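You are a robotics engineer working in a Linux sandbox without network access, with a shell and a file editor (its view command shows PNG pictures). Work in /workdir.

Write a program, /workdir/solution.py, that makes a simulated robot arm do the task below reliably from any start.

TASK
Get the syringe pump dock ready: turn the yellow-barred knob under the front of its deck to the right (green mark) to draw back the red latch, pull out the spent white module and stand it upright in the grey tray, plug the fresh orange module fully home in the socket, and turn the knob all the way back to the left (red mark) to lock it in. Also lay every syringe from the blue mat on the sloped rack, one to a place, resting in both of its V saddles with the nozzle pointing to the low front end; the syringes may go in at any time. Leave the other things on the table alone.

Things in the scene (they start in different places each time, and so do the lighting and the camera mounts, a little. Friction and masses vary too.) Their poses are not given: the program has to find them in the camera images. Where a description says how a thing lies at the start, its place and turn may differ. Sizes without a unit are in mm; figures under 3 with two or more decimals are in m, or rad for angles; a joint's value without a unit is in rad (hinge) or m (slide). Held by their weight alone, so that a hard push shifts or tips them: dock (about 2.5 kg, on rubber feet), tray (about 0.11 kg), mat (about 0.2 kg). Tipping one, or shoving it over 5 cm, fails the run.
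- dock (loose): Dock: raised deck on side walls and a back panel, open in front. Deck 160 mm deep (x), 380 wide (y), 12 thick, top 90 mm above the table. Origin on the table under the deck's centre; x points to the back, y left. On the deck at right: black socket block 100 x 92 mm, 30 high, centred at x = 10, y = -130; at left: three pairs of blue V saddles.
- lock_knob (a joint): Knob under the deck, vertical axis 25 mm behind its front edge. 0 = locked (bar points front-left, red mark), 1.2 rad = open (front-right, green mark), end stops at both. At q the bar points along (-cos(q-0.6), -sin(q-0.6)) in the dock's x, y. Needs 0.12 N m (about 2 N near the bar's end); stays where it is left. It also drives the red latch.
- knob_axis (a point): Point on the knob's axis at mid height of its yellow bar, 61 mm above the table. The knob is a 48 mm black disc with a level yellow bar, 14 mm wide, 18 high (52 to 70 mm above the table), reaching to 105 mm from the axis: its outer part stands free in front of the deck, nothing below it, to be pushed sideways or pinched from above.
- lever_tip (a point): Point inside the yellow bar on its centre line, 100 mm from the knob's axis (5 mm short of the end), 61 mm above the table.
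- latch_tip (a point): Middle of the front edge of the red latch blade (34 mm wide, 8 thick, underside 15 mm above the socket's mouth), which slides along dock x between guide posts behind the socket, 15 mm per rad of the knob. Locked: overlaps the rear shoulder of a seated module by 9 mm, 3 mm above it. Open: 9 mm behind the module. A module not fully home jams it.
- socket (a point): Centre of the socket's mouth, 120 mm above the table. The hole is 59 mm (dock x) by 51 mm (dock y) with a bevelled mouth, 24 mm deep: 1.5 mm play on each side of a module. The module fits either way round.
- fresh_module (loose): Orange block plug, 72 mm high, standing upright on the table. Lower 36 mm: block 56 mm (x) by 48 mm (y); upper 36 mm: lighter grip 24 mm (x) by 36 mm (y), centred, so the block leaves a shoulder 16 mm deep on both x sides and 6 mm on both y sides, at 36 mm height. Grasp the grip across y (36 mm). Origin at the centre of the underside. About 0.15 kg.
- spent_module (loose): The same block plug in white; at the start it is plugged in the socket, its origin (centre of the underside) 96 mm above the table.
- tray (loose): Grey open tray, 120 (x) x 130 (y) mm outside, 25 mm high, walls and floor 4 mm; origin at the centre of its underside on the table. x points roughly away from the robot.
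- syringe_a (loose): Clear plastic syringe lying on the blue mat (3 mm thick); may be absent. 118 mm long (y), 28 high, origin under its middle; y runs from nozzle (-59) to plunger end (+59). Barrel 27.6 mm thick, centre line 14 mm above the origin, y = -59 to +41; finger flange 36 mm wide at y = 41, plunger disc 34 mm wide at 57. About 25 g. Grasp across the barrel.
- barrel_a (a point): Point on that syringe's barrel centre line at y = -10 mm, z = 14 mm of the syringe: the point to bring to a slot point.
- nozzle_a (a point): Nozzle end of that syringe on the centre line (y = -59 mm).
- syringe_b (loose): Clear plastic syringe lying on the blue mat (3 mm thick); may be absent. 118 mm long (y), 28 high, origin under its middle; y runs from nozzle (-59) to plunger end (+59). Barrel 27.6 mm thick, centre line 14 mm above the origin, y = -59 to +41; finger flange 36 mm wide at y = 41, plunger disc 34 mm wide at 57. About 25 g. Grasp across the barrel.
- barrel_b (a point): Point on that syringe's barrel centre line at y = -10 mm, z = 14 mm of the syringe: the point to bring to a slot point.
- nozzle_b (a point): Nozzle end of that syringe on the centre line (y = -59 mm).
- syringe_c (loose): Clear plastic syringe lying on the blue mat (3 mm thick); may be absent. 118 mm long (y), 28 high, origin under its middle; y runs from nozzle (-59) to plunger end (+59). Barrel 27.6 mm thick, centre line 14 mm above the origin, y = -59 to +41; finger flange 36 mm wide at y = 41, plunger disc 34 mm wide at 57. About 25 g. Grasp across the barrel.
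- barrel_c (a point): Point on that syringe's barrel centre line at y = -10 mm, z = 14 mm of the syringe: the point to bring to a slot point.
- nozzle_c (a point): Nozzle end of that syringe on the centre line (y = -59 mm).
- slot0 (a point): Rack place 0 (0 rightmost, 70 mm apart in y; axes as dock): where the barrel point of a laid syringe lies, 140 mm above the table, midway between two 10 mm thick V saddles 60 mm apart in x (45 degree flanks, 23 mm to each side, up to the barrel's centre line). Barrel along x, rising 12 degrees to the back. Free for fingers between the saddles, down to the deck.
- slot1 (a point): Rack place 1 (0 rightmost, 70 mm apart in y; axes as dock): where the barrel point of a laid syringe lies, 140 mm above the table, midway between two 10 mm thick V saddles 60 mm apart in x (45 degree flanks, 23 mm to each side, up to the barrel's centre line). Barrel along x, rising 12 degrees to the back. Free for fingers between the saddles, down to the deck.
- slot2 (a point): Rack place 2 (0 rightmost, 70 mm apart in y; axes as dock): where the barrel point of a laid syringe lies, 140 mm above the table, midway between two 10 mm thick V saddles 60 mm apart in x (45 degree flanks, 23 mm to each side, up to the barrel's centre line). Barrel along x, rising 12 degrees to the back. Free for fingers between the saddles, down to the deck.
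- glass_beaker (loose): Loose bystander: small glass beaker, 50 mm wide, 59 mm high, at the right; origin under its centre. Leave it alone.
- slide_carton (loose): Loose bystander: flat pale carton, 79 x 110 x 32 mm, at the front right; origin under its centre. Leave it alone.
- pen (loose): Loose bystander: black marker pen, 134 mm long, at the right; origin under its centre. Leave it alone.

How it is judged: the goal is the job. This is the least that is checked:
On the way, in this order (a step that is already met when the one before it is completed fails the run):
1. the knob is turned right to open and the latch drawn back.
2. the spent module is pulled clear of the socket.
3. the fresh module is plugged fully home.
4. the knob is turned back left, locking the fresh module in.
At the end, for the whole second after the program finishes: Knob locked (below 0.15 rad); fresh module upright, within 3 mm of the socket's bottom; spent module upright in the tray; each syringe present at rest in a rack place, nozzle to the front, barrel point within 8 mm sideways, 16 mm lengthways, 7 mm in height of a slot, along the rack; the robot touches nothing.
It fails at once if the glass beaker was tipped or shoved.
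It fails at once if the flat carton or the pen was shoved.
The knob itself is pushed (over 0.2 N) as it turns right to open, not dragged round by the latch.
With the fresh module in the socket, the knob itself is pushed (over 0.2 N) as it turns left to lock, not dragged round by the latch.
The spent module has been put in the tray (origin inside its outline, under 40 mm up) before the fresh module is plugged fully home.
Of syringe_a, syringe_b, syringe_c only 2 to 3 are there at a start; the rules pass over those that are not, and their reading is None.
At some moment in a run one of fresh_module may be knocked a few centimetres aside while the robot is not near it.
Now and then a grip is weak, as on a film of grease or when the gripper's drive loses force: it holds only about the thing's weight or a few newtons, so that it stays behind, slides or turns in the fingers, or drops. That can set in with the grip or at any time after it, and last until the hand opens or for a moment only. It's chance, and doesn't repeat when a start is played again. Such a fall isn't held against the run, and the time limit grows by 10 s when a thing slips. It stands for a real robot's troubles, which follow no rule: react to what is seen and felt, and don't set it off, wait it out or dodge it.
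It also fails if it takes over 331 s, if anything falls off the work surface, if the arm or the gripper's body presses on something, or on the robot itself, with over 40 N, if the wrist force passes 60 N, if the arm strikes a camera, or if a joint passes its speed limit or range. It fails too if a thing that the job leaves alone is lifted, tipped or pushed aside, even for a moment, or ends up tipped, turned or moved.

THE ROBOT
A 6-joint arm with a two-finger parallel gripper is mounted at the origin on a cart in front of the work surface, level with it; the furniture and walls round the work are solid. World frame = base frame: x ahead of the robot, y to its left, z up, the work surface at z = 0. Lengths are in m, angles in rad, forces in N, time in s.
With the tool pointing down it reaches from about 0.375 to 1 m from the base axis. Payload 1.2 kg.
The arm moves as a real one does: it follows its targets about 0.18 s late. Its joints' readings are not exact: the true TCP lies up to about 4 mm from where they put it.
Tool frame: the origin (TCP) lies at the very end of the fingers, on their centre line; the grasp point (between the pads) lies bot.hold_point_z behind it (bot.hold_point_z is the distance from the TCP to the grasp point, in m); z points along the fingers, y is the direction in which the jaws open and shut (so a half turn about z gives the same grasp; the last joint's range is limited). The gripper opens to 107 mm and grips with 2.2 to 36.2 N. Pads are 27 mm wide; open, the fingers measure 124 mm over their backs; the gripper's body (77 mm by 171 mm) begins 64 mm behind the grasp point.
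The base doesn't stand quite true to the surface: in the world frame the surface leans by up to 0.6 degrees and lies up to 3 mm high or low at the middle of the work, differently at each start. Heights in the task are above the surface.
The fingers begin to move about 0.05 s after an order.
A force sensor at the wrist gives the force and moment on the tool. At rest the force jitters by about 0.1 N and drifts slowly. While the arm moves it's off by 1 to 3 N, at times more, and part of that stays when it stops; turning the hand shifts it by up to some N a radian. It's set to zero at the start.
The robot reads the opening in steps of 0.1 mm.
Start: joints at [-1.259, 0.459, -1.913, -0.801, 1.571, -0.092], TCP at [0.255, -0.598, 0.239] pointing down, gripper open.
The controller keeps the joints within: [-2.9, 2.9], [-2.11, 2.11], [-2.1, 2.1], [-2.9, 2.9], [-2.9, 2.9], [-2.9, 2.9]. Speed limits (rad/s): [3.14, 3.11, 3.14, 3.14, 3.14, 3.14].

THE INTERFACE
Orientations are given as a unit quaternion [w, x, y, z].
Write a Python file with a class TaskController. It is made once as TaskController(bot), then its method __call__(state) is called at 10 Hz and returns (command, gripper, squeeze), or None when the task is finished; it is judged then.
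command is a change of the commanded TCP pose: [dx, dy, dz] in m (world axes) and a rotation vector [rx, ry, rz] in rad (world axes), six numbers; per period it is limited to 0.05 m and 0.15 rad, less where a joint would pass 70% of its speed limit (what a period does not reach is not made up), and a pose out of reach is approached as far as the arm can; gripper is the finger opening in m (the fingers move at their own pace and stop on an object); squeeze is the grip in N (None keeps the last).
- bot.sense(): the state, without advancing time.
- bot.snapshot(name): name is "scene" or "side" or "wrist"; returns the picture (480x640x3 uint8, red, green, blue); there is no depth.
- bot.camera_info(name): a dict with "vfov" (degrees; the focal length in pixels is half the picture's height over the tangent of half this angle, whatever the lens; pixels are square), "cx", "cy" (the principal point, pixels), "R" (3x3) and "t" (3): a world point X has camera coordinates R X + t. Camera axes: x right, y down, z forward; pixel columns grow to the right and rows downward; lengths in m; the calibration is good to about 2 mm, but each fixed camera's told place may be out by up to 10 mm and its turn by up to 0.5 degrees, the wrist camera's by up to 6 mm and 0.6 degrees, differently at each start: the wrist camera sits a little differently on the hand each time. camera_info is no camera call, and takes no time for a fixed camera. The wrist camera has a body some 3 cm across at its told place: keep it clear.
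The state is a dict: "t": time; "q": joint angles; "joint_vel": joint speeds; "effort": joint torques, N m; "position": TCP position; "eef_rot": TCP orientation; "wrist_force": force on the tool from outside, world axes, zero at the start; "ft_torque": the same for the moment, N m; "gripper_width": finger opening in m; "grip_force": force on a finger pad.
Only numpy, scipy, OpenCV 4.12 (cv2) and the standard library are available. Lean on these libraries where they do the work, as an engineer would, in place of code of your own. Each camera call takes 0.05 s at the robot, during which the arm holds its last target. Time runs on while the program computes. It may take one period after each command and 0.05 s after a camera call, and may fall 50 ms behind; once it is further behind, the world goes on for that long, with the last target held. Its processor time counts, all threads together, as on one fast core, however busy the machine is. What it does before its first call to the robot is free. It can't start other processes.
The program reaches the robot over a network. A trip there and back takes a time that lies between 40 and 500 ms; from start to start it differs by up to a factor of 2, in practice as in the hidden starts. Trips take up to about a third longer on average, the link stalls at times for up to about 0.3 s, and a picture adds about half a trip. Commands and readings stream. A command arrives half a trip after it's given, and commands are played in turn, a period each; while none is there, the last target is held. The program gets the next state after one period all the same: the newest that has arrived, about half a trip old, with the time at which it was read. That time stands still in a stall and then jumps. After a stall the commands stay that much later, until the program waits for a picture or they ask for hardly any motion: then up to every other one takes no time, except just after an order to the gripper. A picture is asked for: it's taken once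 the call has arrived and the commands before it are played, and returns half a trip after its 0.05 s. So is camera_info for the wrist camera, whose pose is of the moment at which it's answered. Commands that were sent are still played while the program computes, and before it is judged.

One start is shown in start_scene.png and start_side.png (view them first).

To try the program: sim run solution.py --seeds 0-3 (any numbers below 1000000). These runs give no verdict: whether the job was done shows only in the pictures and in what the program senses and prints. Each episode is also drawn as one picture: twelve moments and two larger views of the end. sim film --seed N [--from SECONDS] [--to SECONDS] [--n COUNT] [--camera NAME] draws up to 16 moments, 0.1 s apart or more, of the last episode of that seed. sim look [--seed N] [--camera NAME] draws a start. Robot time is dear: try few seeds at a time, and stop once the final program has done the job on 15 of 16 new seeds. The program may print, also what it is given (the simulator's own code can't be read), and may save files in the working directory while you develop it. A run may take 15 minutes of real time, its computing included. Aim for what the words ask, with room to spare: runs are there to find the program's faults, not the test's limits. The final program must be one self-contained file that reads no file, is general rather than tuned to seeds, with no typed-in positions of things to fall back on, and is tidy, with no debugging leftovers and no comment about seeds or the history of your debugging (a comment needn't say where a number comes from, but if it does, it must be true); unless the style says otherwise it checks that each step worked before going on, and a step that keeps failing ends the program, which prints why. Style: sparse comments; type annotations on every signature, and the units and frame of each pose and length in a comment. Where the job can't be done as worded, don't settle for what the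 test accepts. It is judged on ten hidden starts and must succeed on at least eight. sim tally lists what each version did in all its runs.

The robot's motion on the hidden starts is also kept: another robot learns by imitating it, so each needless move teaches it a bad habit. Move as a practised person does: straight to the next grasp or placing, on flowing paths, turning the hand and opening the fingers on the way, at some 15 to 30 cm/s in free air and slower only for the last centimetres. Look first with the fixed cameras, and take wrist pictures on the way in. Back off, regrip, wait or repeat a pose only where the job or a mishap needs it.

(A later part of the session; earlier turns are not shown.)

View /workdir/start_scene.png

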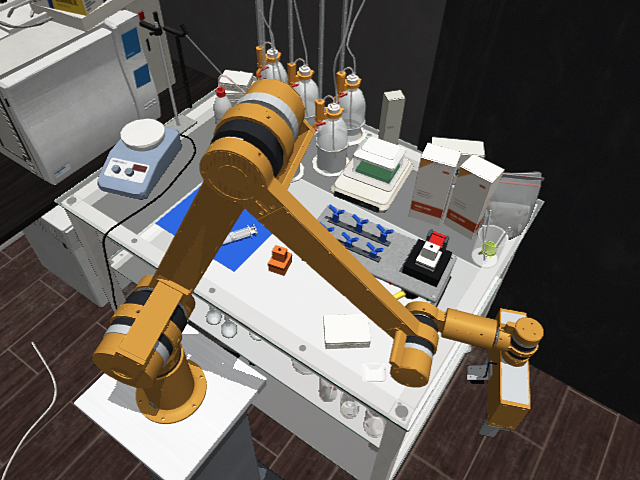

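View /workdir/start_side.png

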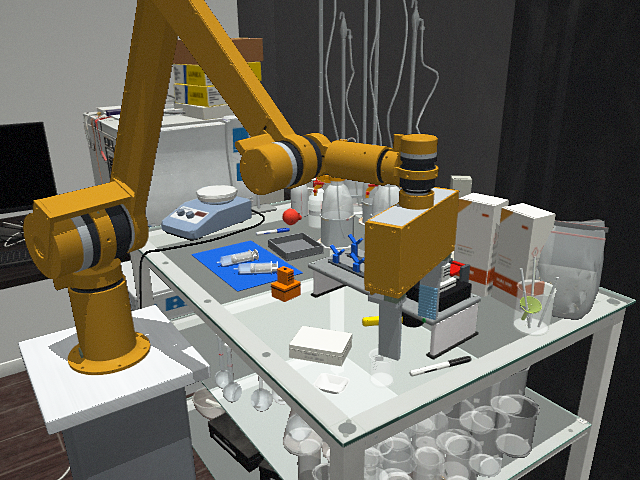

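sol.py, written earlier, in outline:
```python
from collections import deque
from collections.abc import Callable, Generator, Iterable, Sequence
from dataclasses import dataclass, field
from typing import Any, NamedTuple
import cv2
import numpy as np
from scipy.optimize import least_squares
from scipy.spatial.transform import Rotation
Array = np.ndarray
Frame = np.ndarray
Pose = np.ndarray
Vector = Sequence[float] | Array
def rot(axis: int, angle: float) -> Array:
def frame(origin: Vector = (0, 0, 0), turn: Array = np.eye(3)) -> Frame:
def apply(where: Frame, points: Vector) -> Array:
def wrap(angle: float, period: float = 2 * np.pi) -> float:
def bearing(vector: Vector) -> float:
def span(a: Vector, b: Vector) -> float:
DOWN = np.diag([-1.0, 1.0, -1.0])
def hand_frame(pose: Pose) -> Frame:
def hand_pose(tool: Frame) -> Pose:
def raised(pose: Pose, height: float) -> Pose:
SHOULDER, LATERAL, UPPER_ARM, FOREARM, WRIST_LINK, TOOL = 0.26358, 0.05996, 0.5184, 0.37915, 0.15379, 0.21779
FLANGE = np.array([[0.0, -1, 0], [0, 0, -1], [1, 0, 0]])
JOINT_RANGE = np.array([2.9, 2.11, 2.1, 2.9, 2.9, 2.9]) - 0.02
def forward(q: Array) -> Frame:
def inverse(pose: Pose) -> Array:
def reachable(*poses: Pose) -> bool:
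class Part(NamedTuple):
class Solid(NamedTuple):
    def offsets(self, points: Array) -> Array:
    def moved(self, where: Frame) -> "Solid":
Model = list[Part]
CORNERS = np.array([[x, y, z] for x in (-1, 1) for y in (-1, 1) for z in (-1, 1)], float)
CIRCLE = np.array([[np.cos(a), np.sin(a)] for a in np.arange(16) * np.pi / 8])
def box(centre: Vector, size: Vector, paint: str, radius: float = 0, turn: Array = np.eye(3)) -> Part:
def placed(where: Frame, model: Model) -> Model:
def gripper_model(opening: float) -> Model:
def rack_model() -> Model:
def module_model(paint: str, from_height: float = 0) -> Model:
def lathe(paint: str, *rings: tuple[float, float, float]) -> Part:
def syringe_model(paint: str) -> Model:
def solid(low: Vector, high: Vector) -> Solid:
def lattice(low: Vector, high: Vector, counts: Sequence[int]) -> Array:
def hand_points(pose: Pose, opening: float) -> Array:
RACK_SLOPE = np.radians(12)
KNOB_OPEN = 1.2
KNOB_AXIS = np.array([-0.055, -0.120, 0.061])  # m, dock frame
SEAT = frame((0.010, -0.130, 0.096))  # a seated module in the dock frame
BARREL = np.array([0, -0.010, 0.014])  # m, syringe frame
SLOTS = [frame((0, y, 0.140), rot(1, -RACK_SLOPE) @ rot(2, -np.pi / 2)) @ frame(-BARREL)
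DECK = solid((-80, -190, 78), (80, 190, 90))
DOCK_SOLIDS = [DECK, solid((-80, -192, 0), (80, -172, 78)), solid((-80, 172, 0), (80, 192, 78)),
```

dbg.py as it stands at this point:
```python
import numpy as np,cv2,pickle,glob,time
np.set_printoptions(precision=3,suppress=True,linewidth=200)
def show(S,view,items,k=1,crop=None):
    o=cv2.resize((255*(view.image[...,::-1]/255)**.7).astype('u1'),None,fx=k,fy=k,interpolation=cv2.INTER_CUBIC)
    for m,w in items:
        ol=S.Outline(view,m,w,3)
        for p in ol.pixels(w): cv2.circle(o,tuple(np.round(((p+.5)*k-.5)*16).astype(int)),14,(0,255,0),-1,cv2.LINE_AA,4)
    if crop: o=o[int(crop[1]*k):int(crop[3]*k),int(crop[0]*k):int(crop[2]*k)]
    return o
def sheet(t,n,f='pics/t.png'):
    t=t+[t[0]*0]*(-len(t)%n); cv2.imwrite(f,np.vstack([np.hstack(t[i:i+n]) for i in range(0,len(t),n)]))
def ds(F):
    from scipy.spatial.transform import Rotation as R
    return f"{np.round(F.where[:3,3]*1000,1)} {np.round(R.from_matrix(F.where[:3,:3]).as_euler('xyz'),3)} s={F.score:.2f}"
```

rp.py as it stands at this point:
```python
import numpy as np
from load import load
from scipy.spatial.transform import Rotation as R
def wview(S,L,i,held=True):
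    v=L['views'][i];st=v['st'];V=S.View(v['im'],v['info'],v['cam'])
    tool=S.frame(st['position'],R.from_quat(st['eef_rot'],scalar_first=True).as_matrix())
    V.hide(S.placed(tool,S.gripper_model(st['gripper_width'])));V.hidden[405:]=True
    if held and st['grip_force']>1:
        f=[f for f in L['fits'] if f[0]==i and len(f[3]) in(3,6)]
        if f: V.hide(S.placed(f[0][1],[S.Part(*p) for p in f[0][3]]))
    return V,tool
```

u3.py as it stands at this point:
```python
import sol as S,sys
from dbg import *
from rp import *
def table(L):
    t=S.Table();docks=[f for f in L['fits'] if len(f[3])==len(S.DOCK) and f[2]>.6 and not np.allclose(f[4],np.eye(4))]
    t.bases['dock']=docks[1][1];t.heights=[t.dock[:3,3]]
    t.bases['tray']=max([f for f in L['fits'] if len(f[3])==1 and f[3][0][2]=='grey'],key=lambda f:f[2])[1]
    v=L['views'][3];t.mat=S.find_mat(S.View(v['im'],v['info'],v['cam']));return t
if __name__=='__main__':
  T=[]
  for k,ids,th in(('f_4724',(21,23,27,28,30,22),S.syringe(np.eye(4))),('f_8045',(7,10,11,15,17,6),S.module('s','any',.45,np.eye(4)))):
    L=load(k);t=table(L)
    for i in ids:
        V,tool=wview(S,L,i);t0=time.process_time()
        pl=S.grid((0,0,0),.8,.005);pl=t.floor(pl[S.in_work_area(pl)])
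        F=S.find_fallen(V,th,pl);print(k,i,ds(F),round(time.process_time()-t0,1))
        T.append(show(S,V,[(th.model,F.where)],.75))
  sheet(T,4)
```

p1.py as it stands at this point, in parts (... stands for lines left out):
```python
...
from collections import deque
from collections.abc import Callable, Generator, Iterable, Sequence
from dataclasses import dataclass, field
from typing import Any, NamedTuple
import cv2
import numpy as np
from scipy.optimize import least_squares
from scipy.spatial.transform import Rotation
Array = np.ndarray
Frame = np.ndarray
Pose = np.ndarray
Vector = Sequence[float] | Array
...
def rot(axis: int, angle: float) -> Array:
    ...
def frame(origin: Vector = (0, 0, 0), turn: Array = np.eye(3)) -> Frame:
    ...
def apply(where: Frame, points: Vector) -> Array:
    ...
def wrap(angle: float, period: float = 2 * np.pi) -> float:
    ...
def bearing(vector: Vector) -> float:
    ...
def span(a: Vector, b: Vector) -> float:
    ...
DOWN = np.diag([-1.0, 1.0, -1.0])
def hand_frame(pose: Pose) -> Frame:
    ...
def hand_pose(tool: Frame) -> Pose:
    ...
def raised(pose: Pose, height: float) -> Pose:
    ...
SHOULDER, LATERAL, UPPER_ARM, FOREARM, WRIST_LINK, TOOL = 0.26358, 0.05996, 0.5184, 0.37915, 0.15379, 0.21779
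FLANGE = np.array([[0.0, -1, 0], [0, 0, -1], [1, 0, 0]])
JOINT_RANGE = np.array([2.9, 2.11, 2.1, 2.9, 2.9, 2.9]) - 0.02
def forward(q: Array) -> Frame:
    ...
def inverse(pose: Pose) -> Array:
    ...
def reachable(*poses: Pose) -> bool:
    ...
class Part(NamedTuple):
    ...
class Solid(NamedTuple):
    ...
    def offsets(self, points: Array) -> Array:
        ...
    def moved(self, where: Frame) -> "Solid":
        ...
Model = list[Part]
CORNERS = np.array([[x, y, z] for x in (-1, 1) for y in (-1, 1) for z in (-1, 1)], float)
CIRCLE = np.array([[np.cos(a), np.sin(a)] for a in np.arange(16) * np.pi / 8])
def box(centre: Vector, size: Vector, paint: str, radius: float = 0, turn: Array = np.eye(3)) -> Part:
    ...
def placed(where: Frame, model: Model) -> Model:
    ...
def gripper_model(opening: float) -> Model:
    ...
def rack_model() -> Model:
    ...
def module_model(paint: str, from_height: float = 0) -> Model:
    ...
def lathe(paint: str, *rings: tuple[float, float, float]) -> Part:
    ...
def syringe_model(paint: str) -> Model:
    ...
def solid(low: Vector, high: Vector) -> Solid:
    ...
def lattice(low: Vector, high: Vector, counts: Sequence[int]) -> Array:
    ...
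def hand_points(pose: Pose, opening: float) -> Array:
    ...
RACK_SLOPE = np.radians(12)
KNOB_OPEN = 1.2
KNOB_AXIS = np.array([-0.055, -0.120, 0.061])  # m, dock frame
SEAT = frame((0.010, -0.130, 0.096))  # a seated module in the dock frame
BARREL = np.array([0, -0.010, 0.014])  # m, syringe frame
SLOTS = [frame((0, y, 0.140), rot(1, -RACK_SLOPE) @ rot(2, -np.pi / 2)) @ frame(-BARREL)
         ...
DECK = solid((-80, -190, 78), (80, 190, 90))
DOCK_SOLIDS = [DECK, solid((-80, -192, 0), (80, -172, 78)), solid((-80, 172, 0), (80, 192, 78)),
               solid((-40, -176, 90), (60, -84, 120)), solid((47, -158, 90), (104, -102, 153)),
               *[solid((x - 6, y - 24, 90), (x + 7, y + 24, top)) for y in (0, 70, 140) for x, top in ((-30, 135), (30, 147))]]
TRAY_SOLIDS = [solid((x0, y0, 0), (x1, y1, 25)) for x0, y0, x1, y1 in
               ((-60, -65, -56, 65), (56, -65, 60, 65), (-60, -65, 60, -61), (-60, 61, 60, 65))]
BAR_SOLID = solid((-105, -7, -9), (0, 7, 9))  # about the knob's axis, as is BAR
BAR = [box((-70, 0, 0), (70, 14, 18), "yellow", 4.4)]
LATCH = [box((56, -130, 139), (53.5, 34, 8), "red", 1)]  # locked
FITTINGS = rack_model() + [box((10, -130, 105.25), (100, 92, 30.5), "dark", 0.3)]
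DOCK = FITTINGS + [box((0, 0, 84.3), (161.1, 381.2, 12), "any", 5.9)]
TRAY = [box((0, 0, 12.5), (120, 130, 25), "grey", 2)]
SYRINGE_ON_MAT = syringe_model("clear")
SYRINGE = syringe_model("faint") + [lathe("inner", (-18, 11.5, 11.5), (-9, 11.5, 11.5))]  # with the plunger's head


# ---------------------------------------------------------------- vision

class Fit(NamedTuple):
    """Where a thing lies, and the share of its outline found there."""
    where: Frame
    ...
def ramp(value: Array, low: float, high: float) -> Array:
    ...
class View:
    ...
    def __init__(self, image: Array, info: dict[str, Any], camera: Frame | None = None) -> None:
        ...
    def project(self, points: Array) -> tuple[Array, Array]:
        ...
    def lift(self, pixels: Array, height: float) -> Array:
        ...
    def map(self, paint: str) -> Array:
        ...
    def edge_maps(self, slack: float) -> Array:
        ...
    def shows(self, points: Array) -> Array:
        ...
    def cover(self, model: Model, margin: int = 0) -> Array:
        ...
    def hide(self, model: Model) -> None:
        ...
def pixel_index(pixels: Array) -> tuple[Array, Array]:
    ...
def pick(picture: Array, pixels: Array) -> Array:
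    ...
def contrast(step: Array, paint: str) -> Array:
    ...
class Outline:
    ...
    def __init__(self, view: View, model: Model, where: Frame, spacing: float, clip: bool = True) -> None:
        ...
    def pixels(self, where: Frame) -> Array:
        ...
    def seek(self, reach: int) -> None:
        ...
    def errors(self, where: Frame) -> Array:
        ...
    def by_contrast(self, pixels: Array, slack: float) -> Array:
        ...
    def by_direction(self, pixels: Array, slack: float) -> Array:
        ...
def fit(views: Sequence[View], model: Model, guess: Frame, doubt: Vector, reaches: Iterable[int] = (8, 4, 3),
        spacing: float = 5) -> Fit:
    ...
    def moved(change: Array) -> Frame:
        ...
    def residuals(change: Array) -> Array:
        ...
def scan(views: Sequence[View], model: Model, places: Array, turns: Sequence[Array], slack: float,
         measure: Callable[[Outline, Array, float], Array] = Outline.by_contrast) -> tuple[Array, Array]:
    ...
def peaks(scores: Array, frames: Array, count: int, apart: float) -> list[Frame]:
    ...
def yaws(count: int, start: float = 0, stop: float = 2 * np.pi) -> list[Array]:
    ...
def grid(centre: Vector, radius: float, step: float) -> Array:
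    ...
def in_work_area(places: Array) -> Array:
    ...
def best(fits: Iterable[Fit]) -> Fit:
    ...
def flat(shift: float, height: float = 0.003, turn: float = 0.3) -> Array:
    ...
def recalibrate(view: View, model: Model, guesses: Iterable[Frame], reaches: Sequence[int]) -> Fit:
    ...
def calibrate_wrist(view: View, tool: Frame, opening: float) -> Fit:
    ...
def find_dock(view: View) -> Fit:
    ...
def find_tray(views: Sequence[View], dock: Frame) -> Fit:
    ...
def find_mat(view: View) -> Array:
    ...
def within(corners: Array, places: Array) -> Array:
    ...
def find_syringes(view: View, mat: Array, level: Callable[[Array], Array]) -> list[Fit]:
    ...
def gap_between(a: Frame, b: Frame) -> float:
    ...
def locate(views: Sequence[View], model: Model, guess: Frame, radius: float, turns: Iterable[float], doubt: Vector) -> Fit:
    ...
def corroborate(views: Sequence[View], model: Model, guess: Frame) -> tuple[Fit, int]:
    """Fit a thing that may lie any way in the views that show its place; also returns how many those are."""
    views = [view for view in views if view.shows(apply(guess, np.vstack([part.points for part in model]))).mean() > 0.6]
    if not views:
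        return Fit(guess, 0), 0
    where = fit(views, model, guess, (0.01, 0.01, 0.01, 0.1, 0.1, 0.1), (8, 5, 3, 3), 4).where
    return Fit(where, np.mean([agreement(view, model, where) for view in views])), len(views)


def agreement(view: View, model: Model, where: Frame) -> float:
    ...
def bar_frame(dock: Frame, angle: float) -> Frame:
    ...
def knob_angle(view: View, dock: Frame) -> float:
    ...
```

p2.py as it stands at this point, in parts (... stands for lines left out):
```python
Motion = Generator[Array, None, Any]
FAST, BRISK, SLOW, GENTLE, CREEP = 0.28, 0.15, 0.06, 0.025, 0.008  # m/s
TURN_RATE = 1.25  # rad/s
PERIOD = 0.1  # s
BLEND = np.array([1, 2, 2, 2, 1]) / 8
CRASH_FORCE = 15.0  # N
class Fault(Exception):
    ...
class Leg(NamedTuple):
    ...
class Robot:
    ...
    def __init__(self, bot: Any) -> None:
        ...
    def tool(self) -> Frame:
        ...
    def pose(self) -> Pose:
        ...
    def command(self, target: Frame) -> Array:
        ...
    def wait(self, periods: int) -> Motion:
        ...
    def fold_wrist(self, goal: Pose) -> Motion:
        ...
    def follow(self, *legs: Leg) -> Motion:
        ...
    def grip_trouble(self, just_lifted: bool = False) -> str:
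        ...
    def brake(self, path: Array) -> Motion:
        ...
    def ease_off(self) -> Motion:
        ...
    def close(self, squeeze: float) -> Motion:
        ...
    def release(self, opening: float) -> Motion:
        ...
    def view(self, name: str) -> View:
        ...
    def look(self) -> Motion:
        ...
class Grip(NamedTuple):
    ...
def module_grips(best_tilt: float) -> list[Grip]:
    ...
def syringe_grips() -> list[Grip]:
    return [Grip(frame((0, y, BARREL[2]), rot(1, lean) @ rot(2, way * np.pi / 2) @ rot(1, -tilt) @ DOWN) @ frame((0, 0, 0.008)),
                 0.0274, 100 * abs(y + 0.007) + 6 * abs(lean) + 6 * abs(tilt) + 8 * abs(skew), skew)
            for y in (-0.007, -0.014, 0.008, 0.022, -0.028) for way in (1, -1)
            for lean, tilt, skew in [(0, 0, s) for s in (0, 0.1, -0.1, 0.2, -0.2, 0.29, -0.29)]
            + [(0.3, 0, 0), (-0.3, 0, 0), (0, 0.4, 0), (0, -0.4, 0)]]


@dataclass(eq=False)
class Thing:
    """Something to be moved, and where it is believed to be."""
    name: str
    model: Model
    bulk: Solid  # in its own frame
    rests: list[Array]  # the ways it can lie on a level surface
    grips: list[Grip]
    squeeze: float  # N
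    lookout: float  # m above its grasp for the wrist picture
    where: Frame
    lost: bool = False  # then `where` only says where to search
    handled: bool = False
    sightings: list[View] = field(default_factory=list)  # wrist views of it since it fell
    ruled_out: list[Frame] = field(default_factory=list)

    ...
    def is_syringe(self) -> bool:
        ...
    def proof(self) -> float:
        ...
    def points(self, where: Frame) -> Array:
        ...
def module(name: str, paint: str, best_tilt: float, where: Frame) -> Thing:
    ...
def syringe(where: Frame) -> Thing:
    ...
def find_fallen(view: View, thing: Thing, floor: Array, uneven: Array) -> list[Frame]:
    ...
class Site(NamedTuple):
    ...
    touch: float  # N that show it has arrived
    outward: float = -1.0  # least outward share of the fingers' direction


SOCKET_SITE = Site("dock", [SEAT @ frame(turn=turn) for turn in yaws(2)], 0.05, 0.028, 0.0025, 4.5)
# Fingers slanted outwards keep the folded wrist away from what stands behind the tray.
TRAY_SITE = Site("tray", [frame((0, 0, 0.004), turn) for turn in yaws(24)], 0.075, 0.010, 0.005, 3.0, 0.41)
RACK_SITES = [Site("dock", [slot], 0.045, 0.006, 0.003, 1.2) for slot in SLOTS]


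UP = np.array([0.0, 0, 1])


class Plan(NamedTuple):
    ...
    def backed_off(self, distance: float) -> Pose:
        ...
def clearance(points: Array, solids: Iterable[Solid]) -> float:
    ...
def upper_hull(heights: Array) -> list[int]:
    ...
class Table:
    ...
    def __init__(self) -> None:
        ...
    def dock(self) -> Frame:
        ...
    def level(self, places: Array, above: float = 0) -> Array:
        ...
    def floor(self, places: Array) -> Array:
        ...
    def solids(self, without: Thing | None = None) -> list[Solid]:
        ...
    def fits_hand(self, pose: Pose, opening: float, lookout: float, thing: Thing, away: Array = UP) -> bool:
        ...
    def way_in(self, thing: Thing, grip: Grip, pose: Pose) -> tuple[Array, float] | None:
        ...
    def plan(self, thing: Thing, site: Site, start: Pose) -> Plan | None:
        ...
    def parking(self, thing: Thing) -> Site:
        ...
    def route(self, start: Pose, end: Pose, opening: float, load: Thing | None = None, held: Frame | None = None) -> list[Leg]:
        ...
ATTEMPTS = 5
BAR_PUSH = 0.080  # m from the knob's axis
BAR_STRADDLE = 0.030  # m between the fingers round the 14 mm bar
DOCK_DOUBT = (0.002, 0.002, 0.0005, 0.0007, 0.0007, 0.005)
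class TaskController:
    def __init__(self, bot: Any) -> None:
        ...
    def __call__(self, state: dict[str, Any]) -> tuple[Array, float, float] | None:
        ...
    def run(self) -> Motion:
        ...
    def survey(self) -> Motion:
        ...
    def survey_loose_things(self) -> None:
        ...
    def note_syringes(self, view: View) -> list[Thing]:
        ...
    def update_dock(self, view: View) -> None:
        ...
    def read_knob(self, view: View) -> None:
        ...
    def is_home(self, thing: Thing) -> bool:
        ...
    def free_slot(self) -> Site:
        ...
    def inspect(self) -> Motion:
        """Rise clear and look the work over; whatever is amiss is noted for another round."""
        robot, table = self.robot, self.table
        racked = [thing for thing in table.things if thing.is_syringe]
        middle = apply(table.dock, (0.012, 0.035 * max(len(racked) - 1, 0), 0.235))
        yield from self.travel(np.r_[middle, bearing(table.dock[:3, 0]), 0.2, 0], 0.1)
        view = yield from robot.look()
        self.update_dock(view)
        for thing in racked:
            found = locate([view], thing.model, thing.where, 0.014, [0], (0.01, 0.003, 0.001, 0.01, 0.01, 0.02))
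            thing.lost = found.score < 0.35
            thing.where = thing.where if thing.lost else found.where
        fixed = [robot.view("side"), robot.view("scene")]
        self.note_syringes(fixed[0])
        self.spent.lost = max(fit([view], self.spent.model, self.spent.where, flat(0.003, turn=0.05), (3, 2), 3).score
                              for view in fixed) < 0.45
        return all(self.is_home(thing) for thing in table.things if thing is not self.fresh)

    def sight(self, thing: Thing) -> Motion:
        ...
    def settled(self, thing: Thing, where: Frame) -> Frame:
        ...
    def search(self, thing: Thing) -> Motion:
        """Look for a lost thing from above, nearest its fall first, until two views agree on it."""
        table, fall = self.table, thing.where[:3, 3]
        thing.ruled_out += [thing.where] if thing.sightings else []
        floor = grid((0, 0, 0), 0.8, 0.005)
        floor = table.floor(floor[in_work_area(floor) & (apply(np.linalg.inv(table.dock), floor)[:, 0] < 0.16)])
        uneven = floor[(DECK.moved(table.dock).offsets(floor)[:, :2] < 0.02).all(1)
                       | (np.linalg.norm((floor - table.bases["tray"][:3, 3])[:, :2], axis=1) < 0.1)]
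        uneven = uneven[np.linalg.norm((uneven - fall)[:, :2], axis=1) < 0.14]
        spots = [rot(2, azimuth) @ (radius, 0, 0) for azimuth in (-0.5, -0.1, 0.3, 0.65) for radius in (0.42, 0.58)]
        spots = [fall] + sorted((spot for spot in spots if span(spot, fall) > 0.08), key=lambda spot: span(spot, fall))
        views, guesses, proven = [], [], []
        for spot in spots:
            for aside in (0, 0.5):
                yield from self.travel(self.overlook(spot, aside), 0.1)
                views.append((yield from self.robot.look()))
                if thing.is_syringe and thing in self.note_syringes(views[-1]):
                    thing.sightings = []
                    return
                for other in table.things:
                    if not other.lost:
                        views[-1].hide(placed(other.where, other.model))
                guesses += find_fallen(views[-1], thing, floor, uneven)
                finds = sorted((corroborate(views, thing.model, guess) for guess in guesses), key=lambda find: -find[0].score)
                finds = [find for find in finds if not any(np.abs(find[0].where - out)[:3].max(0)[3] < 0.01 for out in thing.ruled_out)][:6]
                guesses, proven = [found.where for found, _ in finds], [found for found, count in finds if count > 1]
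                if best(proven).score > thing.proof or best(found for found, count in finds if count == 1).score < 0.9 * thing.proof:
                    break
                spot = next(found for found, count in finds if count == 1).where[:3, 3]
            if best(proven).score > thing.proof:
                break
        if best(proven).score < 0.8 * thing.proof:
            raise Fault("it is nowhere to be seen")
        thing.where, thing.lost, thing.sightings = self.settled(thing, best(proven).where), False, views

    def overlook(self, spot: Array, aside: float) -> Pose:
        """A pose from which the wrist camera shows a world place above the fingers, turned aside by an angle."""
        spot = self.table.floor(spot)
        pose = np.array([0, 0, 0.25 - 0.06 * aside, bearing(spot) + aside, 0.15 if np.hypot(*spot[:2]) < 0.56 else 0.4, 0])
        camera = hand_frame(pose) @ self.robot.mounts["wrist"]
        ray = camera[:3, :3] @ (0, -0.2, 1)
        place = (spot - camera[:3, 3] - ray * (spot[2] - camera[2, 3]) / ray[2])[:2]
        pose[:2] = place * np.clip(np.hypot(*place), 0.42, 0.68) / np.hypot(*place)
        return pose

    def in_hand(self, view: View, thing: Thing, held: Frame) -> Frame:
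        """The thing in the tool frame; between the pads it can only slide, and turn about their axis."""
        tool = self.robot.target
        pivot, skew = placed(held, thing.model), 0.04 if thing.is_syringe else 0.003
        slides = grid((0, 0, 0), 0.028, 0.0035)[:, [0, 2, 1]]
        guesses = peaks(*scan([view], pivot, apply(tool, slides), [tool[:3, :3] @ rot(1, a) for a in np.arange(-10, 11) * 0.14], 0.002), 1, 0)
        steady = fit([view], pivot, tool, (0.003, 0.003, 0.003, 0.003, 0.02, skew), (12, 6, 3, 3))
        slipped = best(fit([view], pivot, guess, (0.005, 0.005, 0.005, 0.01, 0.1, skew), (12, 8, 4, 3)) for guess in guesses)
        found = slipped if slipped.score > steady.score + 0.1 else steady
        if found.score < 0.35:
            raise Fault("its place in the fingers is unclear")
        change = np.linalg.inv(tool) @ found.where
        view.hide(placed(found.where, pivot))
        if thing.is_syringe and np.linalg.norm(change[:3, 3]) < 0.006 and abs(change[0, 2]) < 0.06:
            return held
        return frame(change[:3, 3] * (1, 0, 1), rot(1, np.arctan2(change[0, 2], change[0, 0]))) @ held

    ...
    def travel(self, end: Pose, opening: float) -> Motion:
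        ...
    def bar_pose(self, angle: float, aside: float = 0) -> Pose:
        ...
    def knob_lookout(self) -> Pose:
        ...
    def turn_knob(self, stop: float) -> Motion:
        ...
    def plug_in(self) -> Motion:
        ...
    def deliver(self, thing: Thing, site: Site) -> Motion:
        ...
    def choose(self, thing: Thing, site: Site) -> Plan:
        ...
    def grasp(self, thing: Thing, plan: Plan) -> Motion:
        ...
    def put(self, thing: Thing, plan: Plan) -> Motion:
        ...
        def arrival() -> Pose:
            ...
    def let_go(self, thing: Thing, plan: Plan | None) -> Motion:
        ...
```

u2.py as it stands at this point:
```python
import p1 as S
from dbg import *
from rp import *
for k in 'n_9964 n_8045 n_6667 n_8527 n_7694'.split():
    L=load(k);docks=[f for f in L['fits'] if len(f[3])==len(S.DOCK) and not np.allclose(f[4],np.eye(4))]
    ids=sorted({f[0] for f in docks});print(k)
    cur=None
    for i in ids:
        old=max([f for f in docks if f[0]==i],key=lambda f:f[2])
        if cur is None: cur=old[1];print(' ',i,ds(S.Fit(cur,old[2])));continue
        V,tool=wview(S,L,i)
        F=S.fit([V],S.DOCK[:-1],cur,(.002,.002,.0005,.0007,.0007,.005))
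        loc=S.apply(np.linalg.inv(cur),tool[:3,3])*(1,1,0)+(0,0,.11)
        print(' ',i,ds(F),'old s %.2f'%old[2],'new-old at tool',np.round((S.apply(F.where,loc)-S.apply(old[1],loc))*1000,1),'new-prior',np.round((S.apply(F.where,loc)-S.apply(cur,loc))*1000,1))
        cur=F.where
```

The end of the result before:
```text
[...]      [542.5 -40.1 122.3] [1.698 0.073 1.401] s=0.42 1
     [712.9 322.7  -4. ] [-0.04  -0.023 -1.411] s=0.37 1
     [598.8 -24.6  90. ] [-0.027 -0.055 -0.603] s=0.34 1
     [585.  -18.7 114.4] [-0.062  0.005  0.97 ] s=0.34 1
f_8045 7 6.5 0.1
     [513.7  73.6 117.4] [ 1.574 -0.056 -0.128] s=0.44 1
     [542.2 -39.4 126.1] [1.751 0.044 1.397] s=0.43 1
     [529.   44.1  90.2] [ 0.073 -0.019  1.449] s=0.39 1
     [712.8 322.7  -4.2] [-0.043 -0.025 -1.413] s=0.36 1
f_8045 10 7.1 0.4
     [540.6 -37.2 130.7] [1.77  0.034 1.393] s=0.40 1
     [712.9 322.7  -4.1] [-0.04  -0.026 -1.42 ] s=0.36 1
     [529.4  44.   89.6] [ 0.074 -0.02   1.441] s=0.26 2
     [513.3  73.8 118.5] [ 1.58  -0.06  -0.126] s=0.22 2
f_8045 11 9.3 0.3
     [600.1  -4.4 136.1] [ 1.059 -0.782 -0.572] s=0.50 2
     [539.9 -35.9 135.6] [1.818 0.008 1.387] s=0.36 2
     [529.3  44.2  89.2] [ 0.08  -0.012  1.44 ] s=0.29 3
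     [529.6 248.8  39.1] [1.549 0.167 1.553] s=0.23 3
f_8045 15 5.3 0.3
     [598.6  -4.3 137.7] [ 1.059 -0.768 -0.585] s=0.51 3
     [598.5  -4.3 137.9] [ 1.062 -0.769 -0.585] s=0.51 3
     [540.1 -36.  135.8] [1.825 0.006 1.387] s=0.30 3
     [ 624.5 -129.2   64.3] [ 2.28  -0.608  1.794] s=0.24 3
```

```bash
cd /workdir && python3 - <<'E'
def sub(s,a,b):
    assert s.count(a)==1,(s.count(a),a)
    return s.replace(a,b)
s=open('p1.py').read()
s=sub(s,"(0.01, 0.01, 0.01, 0.1, 0.1, 0.1), (8, 5, 3, 3), 4).where","(0.005, 0.005, 0.004, 0.05, 0.05, 0.05), (8, 5, 3, 3), 4).where")
open('p1.py','w').write(s)
s=open('p2.py').read()
a=s.index("        spots = [fall] + sorted");b=s.index("    def overlook")
s=s[:a]+'''        spots = [(spot, 0.0) for spot in sorted([fall] + [spot for spot in spots if span(spot, fall) > 0.08], key=lambda spot: span(spot, fall))]
        views, guesses, proven = [], [], best([])
        while spots and proven.score < thing.proof:
            spot, aside = spots.pop(0)
            yield from self.travel(self.overlook(spot, aside), 0.1)
            view = yield from self.robot.look()
            if thing.is_syringe and thing in self.note_syringes(view):
                thing.sightings = []
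                return
            for other in table.things:
                if not other.lost:
                    view.hide(placed(other.where, other.model))
            views.append(view)
            guesses += find_fallen(view, thing, floor, uneven)
            finds = [corroborate(views, thing.model, guess) for guess in guesses]
            finds = [(found, count) for found, count in finds
                     if all(np.linalg.norm(found.where[:3, 3] - place) > 0.01 for place in thing.ruled_out)]
            proven, hunch = best(found for found, count in finds if count > 1), best(found for found, count in finds if count == 1)
            if not aside and hunch.score > 0.85 * thing.proof:
                spots.insert(0, (hunch.where[:3, 3], 0.5))
        if proven.score < 0.8 * thing.proof:
            raise Fault("it is nowhere to be seen")
        thing.where, thing.lost, thing.sightings = self.settled(thing, proven.where), False, views

'''+s[b:]
s=sub(s,"thing.ruled_out += [thing.where] if thing.sightings else []","thing.ruled_out += [fall] if thing.sightings else []")
s=sub(s,"    ruled_out: list[Frame] = field(default_factory=list)\n","    ruled_out: list[Array] = field(default_factory=list)  # world places at which it was wrongly seen\n")
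open('p2.py','w').write(s)
E
cat p1.py p2.py > sol.py
cat > u8.py <<'E'
import sol as S,sys
from dbg import *
from rp import *
from u3 import table
# in-hand and final checks with the faint models
for k in 'n_9964 n_8045 n_6667 n_8527 n_7694'.split():
    L=load(k);t=table(L);print(k)
    for i,v in enumerate(L['views']):
        fs=[f for f in L['fits'] if f[0]==i]
        if v['st']['grip_force']>1 and fs and len(fs[0][3]) in(3,6) and fs[0][3][0][2]=='any':
            V,tool=wview(S,L,i,False);f=fs[0];syr=len(f[3])==6
            old=[S.Part(*p) for p in f[3]];new=[p._replace(paint='faint') if p.paint=='any' else p for p in old]
            if syr:
                A=np.linalg.lstsq(np.c_[np.vstack([p.points for p in S.SYRINGE[:6]]),np.ones(sum(len(p.points) for p in old))],np.vstack([p.points for p in old]),rcond=None)[0].T
                new=S.placed(np.vstack([A,[0,0,0,1]]),S.SYRINGE)
            r=[S.fit([V],m,tool,(.003,.003,.003,.003,.02,.04 if syr else .003),(12,6,3,3)) for m in(old,new)]
            print('  hand',i,[ds(S.Fit(np.linalg.inv(tool)@x.where,x.score)) for x in r])
    n=len(L['views'])
    i=n-3;V,tool=wview(S,L,i);dock=max([f for f in L['fits'] if f[0]==i and len(f[3])==len(S.DOCK)],key=lambda f:f[2])[1]
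    for sl in S.SLOTS:
        F=S.locate([V],S.SYRINGE,dock@sl,.014,[0],(.01,.003,.001,.01,.01,.02));G=S.locate([V],S.SYRINGE,dock@sl@S.frame((0,-.02,0),S.rot(2,np.pi)),.014,[0],(.01,.003,.001,.01,.01,.02))
        print('  slot',ds(S.Fit(np.linalg.inv(dock@sl)@F.where,F.score)),round(S.agreement(V,S.SYRINGE,F.where),2),'flipped',round(G.score,2),round(S.agreement(V,S.SYRINGE,G.where),2))
    for i in(n-2,n-1):
        v=L['views'][i];V=S.View(v['im'],v['info'],v['cam']);f=[f for f in L['fits'] if f[0]==i and len(f[3])==3][0]
        for m in(S.module_model('faint'),S.module_model('light'),S.module_model('faint',22)):
            F=S.fit([V],m,f[1],S.flat(.003,turn=.05),(3,2),3);G=S.fit([V],m,S.frame((.03,.03,0))@f[1],S.flat(.003,turn=.05),(3,2),3)
            print('  spent',i,round(f[2],2),round(F.score,2),round(S.agreement(V,m,F.where),2),'off',round(G.score,2),round(S.agreement(V,m,G.where),2))
E
python3 u8.py
```

```text
n_9964
  hand 6 ['[ 0.2  0.  -1.1] [-0.    -0.006  0.   ] s=0.64', '[ 0.2 -0.  -0.8] [ 0.    -0.005  0.   ] s=0.87']
  hand 19 ['[-2.  -0.5  3.1] [ 0.    -0.006 -0.002] s=0.93', '[-2.  -0.5  3. ] [-0.    -0.007 -0.002] s=0.65']
  hand 21 ['[-1.7 -0.5  3. ] [-0.    -0.006 -0.002] s=0.87', '[-1.7 -0.4  2.6] [-0.    -0.007 -0.002] s=0.65']
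  slot [0.2 1.6 0.5] [ 0.007 -0.001  0.003] s=0.74 0.49 flipped 0.5 0.35
  slot [-0.6  3.9 -3.4] [-0.002 -0.003  0.   ] s=0.60 0.39 flipped 0.44 0.3
  slot [-7.8 10.8 -2.4] [-0.009 -0.    -0.078] s=0.30 0.14 flipped 0.22 0.16
  spent 23 0.69 0.81 0.47 off 0.34 0.14
  spent 23 0.69 0.59 0.46 off 0.07 0.13
  spent 23 0.69 0.65 0.58 off 0.54 0.25
  spent 24 0.47 0.57 0.21 off 0.54 0.35
  spent 24 0.47 0.23 0.23 off 0.1 0.3
  spent 24 0.47 0.56 0.29 off 0.32 0.18
n_8045
  hand 6 ['[ 0.1 -0.3 -0.3] [0.    0.008 0.   ] s=0.76', '[-0.  -0.3 -0.1] [0.001 0.008 0.   ] s=0.90']
  hand 14 ['[ 0.1 -1.3  4.9] [-0.    -0.007  0.004] s=0.83', '[-2.7  0.  -2. ] [0.    0.004 0.002] s=0.61']
  hand 16 ['[ 0.  -1.3  4.6] [-0.    -0.006  0.005] s=0.91', '[ 0.2 -1.1  3.4] [-0.    -0.007  0.005] s=0.67']
  hand 18 ['[-1.1 -1.4  4.5] [-0.    -0.008  0.005] s=0.90', '[-1.  -1.3  4.2] [-0.    -0.009  0.004] s=0.68']
  slot [ 1.3 -0.3 -2.5] [ 0.001 -0.003  0.001] s=0.64 0.43 flipped 0.28 0.11
  slot [ 0.2  0.3 -1.1] [0.004 0.003 0.001] s=0.61 0.4 flipped 0.4 0.28
  slot [-1.2  5.2 -2.8] [-0.004  0.     0.008] s=0.59 0.31 flipped 0.48 0.3
  spent 20 0.47 0.55 0.42 off 0.34 0.07
  spent 20 0.47 0.43 0.4 off 0.1 0.07
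  spent 20 0.47 0.41 0.41 off 0.5 0.21
  spent 21 0.48 0.52 0.34 off 0.55 0.33
  spent 21 0.48 0.17 0.37 off 0.17 0.31
  spent 21 0.48 0.48 0.36 off 0.36 0.13
n_6667
  hand 6 ['[-0.1 -0.2 -0.1] [-0.     0.004  0.   ] s=0.47', '[ 0.3 -0.  -0.7] [-0.001  0.004  0.002] s=0.87']
  hand 14 ['[-2.6 -1.4  6.5] [-0.    -0.005  0.   ] s=0.91', '[-2.5 -1.3  6.1] [-0.    -0.004  0.   ] s=0.66']
  hand 16 ['[-2.8 -1.8  7.4] [-0.    -0.009  0.012] s=0.98', '[-2.7 -1.7  6.9] [-0.    -0.008  0.012] s=0.68']
  slot [ 0.9 -0.2 -2.5] [-0.004  0.001 -0.004] s=0.66 0.42 flipped 0.61 0.39
  slot [ 0.1  0.1 -2.6] [-0.002 -0.002  0.002] s=0.63 0.43 flipped 0.49 0.32
  slot [ 9.8 -3.5  0.4] [0.001 0.    0.001] s=0.18 0.07 flipped 0.31 0.23
  spent 22 0.62 0.75 0.38 off 0.29 0.16
  spent 22 0.62 0.58 0.38 off 0.12 0.12
  spent 22 0.62 0.65 0.45 off 0.46 0.19
  spent 23 0.5 0.55 0.23 off 0.53 0.38
  spent 23 0.5 0.45 0.26 off 0.33 0.33
  spent 23 0.5 0.5 0.37 off 0.22 0.22
n_8527
  hand 6 ['[-0.  -0.1 -0.1] [-0.     0.007  0.   ] s=0.57', '[ 0.1 -0.1 -0.3] [-0.    0.01  0.  ] s=0.87']
  hand 13 ['[-1.5  0.3  3.4] [-0.    -0.002  0.001] s=0.36', '[-2.5 -0.3  7.3] [-0.    -0.006  0.004] s=0.50']
  hand 15 ['[ 0.2 -1.5 12.1] [-0.    -0.022  0.003] s=0.77', '[0.  0.1 3.8] [-0.    -0.055 -0.003] s=0.54']
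  hand 17 ['[-1.4 -0.7  5.3] [-0.    -0.008  0.021] s=0.65', '[-1.  -0.6  3.6] [-0.    -0.009  0.014] s=0.59']
  slot [ 0.9  3.4 -3.5] [-0.005 -0.002 -0.011] s=0.55 0.35 flipped 0.31 0.27
  slot [-0.2  0.2 -1.7] [ 0.002  0.001 -0.006] s=0.68 0.39 flipped 0.53 0.37
  slot [-0.3  0.2 -0.9] [ 0.001 -0.001 -0.004] s=0.61 0.38 flipped 0.39 0.28
  spent 19 0.65 0.81 0.4 off 0.34 0.14
  spent 19 0.65 0.53 0.39 off 0.0 0.14
  spent 19 0.65 0.8 0.56 off 0.35 0.22
  spent 20 0.52 0.73 0.44 off 0.31 0.25
  spent 20 0.52 0.45 0.45 off 0.24 0.25
  spent 20 0.52 0.42 0.39 off 0.4 0.09
n_7694
  hand 6 ['[ 0.4  0.1 -0.6] [-0.001 -0.     0.   ] s=0.66', '[ 0.5  0.1 -0.9] [-0.001 -0.002 -0.   ] s=0.86']
  hand 14 ['[-0.3 -0.6  2.7] [-0.    -0.005  0.002] s=0.81', '[-1.5  0.9 -6. ] [ 0.    -0.009 -0.011] s=0.54']
  hand 16 ['[-1.1 -0.7  2.7] [-0.    -0.007  0.002] s=0.91', '[-1.2 -0.7  3.1] [-0.    -0.008  0.002] s=0.64']
  slot [ 0.5 -0.1 -1.4] [ 0.005 -0.001  0.003] s=0.67 0.48 flipped 0.57 0.36
  slot [-0.2  0.7 -0.6] [ 0.004 -0.002 -0.003] s=0.57 0.4 flipped 0.4 0.26
  slot [12.7 -1.5 -0.6] [-0.     0.001 -0.012] s=0.19 0.09 flipped 0.25 0.15
  spent 18 0.5 0.81 0.39 off 0.27 0.07
  spent 18 0.5 0.44 0.34 off 0.07 0.06
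  spent 18 0.5 0.81 0.52 off 0.35 0.13
  spent 19 0.52 0.71 0.42 off 0.47 0.22
  spent 19 0.52 0.29 0.42 off 0.3 0.21
  spent 19 0.52 0.42 0.37 off 0.5 0.1
```

```bash
cd /workdir && python3 - <<'E'
def sub(s,a,b):
    assert s.count(a)==1,(s.count(a),a)
    return s.replace(a,b)
s=open('p2.py').read()
s=sub(s,'Site("dock", [slot], 0.045, 0.006, 0.003, 1.2)','Site("dock", [slot], 0.045, 0.009, 0.005, 1.2)')
s=sub(s,'''        if thing.is_syringe and np.linalg.norm(change[:3, 3]) < 0.006 and abs(change[0, 2]) < 0.06:
            return held
        return frame(change[:3, 3] * (1, 0, 1), rot(1, np.arctan2(change[0, 2], change[0, 0]))) @ held
''','''        if thing.is_syringe and abs(change[0, 3]) < 0.005 and abs(change[0, 2]) < 0.06:
            return held
        slide = change[:3, 3] * (1, 0, not thing.is_syringe)  # a clear barrel's distance is not seen well
        return frame(slide, rot(1, np.arctan2(change[0, 2], change[0, 0]))) @ held
''')
s=sub(s,'''        pivot, skew = placed(held, thing.model), 0.04 if thing.is_syringe else 0.003
''','''        pivot, skew = (placed(held, SYRINGE_IN_HAND), 0.04) if thing.is_syringe else (placed(held, thing.model), 0.003)
''')
s=sub(s,"thing.lost = found.score < 0.35\n","thing.lost = agreement(view, thing.model, found.where) < 0.22\n")
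s=sub(s,'''        self.spent.lost = max(fit([view], self.spent.model, self.spent.where, flat(0.003, turn=0.05), (3, 2), 3).score
                              for view in fixed) < 0.45
''','''        top = module_model("faint", 22)
        self.spent.lost = all(agreement(view, top, fit([view], top, self.spent.where, flat(0.003, turn=0.05), (3, 2), 3).where) < 0.3
                              for view in fixed)
''')
open('p2.py','w').write(s)
s=open('p1.py').read()
s=sub(s,'SYRINGE_ON_MAT = syringe_model("clear")\n','SYRINGE_ON_MAT = syringe_model("clear")\nSYRINGE_IN_HAND = syringe_model("any")\n')
open('p1.py','w').write(s)
E
cat p1.py p2.py > sol.py
cat > u9.py <<'E'
import sol as S,sys
from dbg import *
from rp import *
from u3 import table
rng=np.random.default_rng(0)
for k in('f_5005','f_8045'):
  L=load(k);t=table(L);t.knob=1.2;start=np.array([.6,.25,.15,.4,.45,0])
  def res(th,site):
    t.things=[th];t0=time.process_time();p=t.plan(th,site,start)
    if p: return 'x' if p.grip.width<.03 else ('t' if p.away[2]<.99 else 'y'),time.process_time()-t0
    return ('P' if t.plan(th,t.parking(th),start) else '.'),time.process_time()-t0
  print(k,'upright, by distance from deck edge');tm=0
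  for d in(.0,.01,.02,.03,.04,.05,.06,.08):
    row=''
    for y in(-.05,.05,.14):
      for yaw in np.arange(12)*np.pi/12:
        th=S.module('f','orange',.25,t.dock@S.frame((-.08-d,y,0),S.rot(2,yaw)));r=res(th,S.SOCKET_SITE);row+=r[0];tm=max(tm,r[1])
      row+=' '
    print(d,row)
  print('lying',tm)
  for name,site,base in(('fresh',S.SOCKET_SITE,t.dock@S.frame((-.16,.02,0))),('spent',S.TRAY_SITE,t.bases['tray']@S.frame((0,0,.004)))):
   for rest in(S.rot(1,np.pi/2),S.rot(0,np.pi/2)):
    row=''
    for yaw in np.arange(16)*np.pi/8:
      th=S.module('f','orange',.25,np.eye(4));th.where=base@S.frame((0,0,(np.abs(rest)@th.bulk.half)[2]),S.rot(2,yaw)@rest)@np.linalg.inv(th.bulk.where)
      r=res(th,site);row+=r[0];tm=max(tm,r[1])
    print(name,row,round(tm,1))
  if k=='f_8045':
    th=S.module('f','faint',.45,S.frame((.5986,-.0043,.1377),R.from_euler('xyz',[1.059,-.768,-.585]).as_matrix()));print('askew',res(th,S.TRAY_SITE));print(t.plan(th,S.TRAY_SITE,start)[1:4])
E
python3 u9.py
```

```text
f_5005 upright, by distance from deck edge
0.0 .t.......... ............ ............ 
0.01 tt....xx...t ttt.....x... ........x... 
0.02 tttxxxxxxxtt ttttxxxxxx.t ttttxxxxxttt 
0.03 ytttxxxxxttt ytttxxxxxttt ytttxxxxtttt 
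0.04 yyyyyyxyyyyy yyyyyyxxyyyy yyyyyxxyyyyy 
0.05 yyyyyyyyyyyy yyyyyyyyyyyy yyyyyyyyyyyy 
0.06 yyyyyyyyyyyy yyyyyyyyyyyy yyyyyyyyyyyy 
0.08 yyyyyyyyyyyy yyyyyyyyyyyy yyyyyyyyyyyy 
lying 0.10438396300000008
fresh PPPPPyyyyyyyPPPP 0.1
fresh ....P....xxxxxxx 0.1
spent .....PyyyyyyyyPP 0.1
spent xxPP....PPxxxxxx 0.1
f_8045 upright, by distance from deck edge
0.0 ............ ............ ............ 
0.01 t........... t........... ............ 
0.02 ttt.xxxxxx.t tt.txxxxxx.t ttxxxxxxxttt 
0.03 ytttxxxxxttt ytttxxxxxttt ytttxxxxxttt 
0.04 yyyyyyxyyyyy yyyyyyxxyyyy yyyyyxxxyyyy 
0.05 yyyyyyyyyyyy yyyyyyyyyyyy yyyyyyyyyyyy 
0.06 yyyyyyyyyyyy yyyyyyyyyyyy yyyyyyyyyyyy 
0.08 yyyyyyyyyyyy yyyyyyyyyyyy yyyyyyyyyyyy 
lying 0.08947503199999929
fresh PPPPPyyPPyyyPPPP 0.2
fresh ....P....xxPPxxx 0.2
spent ....PPyyyyyyyyPP 0.2
spent xxPP....PPxxxxxx 0.2
askew ('.', 0.18554719699999822)
Traceback (most recent call last):
  File "/workdir/u9.py", line 29, in <module>
    th=S.module('f','faint',.45,S.frame((.5986,-.0043,.1377),R.from_euler('xyz',[1.059,-.768,-.585]).as_matrix()));print('askew',res(th,S.TRAY_SITE));print(t.plan(th,S.TRAY_SITE,start)[1:4])
                                                                                                                                                            ~~~~~~~~~~~~~~~~~~~~~~~~~~~~^^^^^
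TypeError: 'NoneType' object is not subscriptable
```

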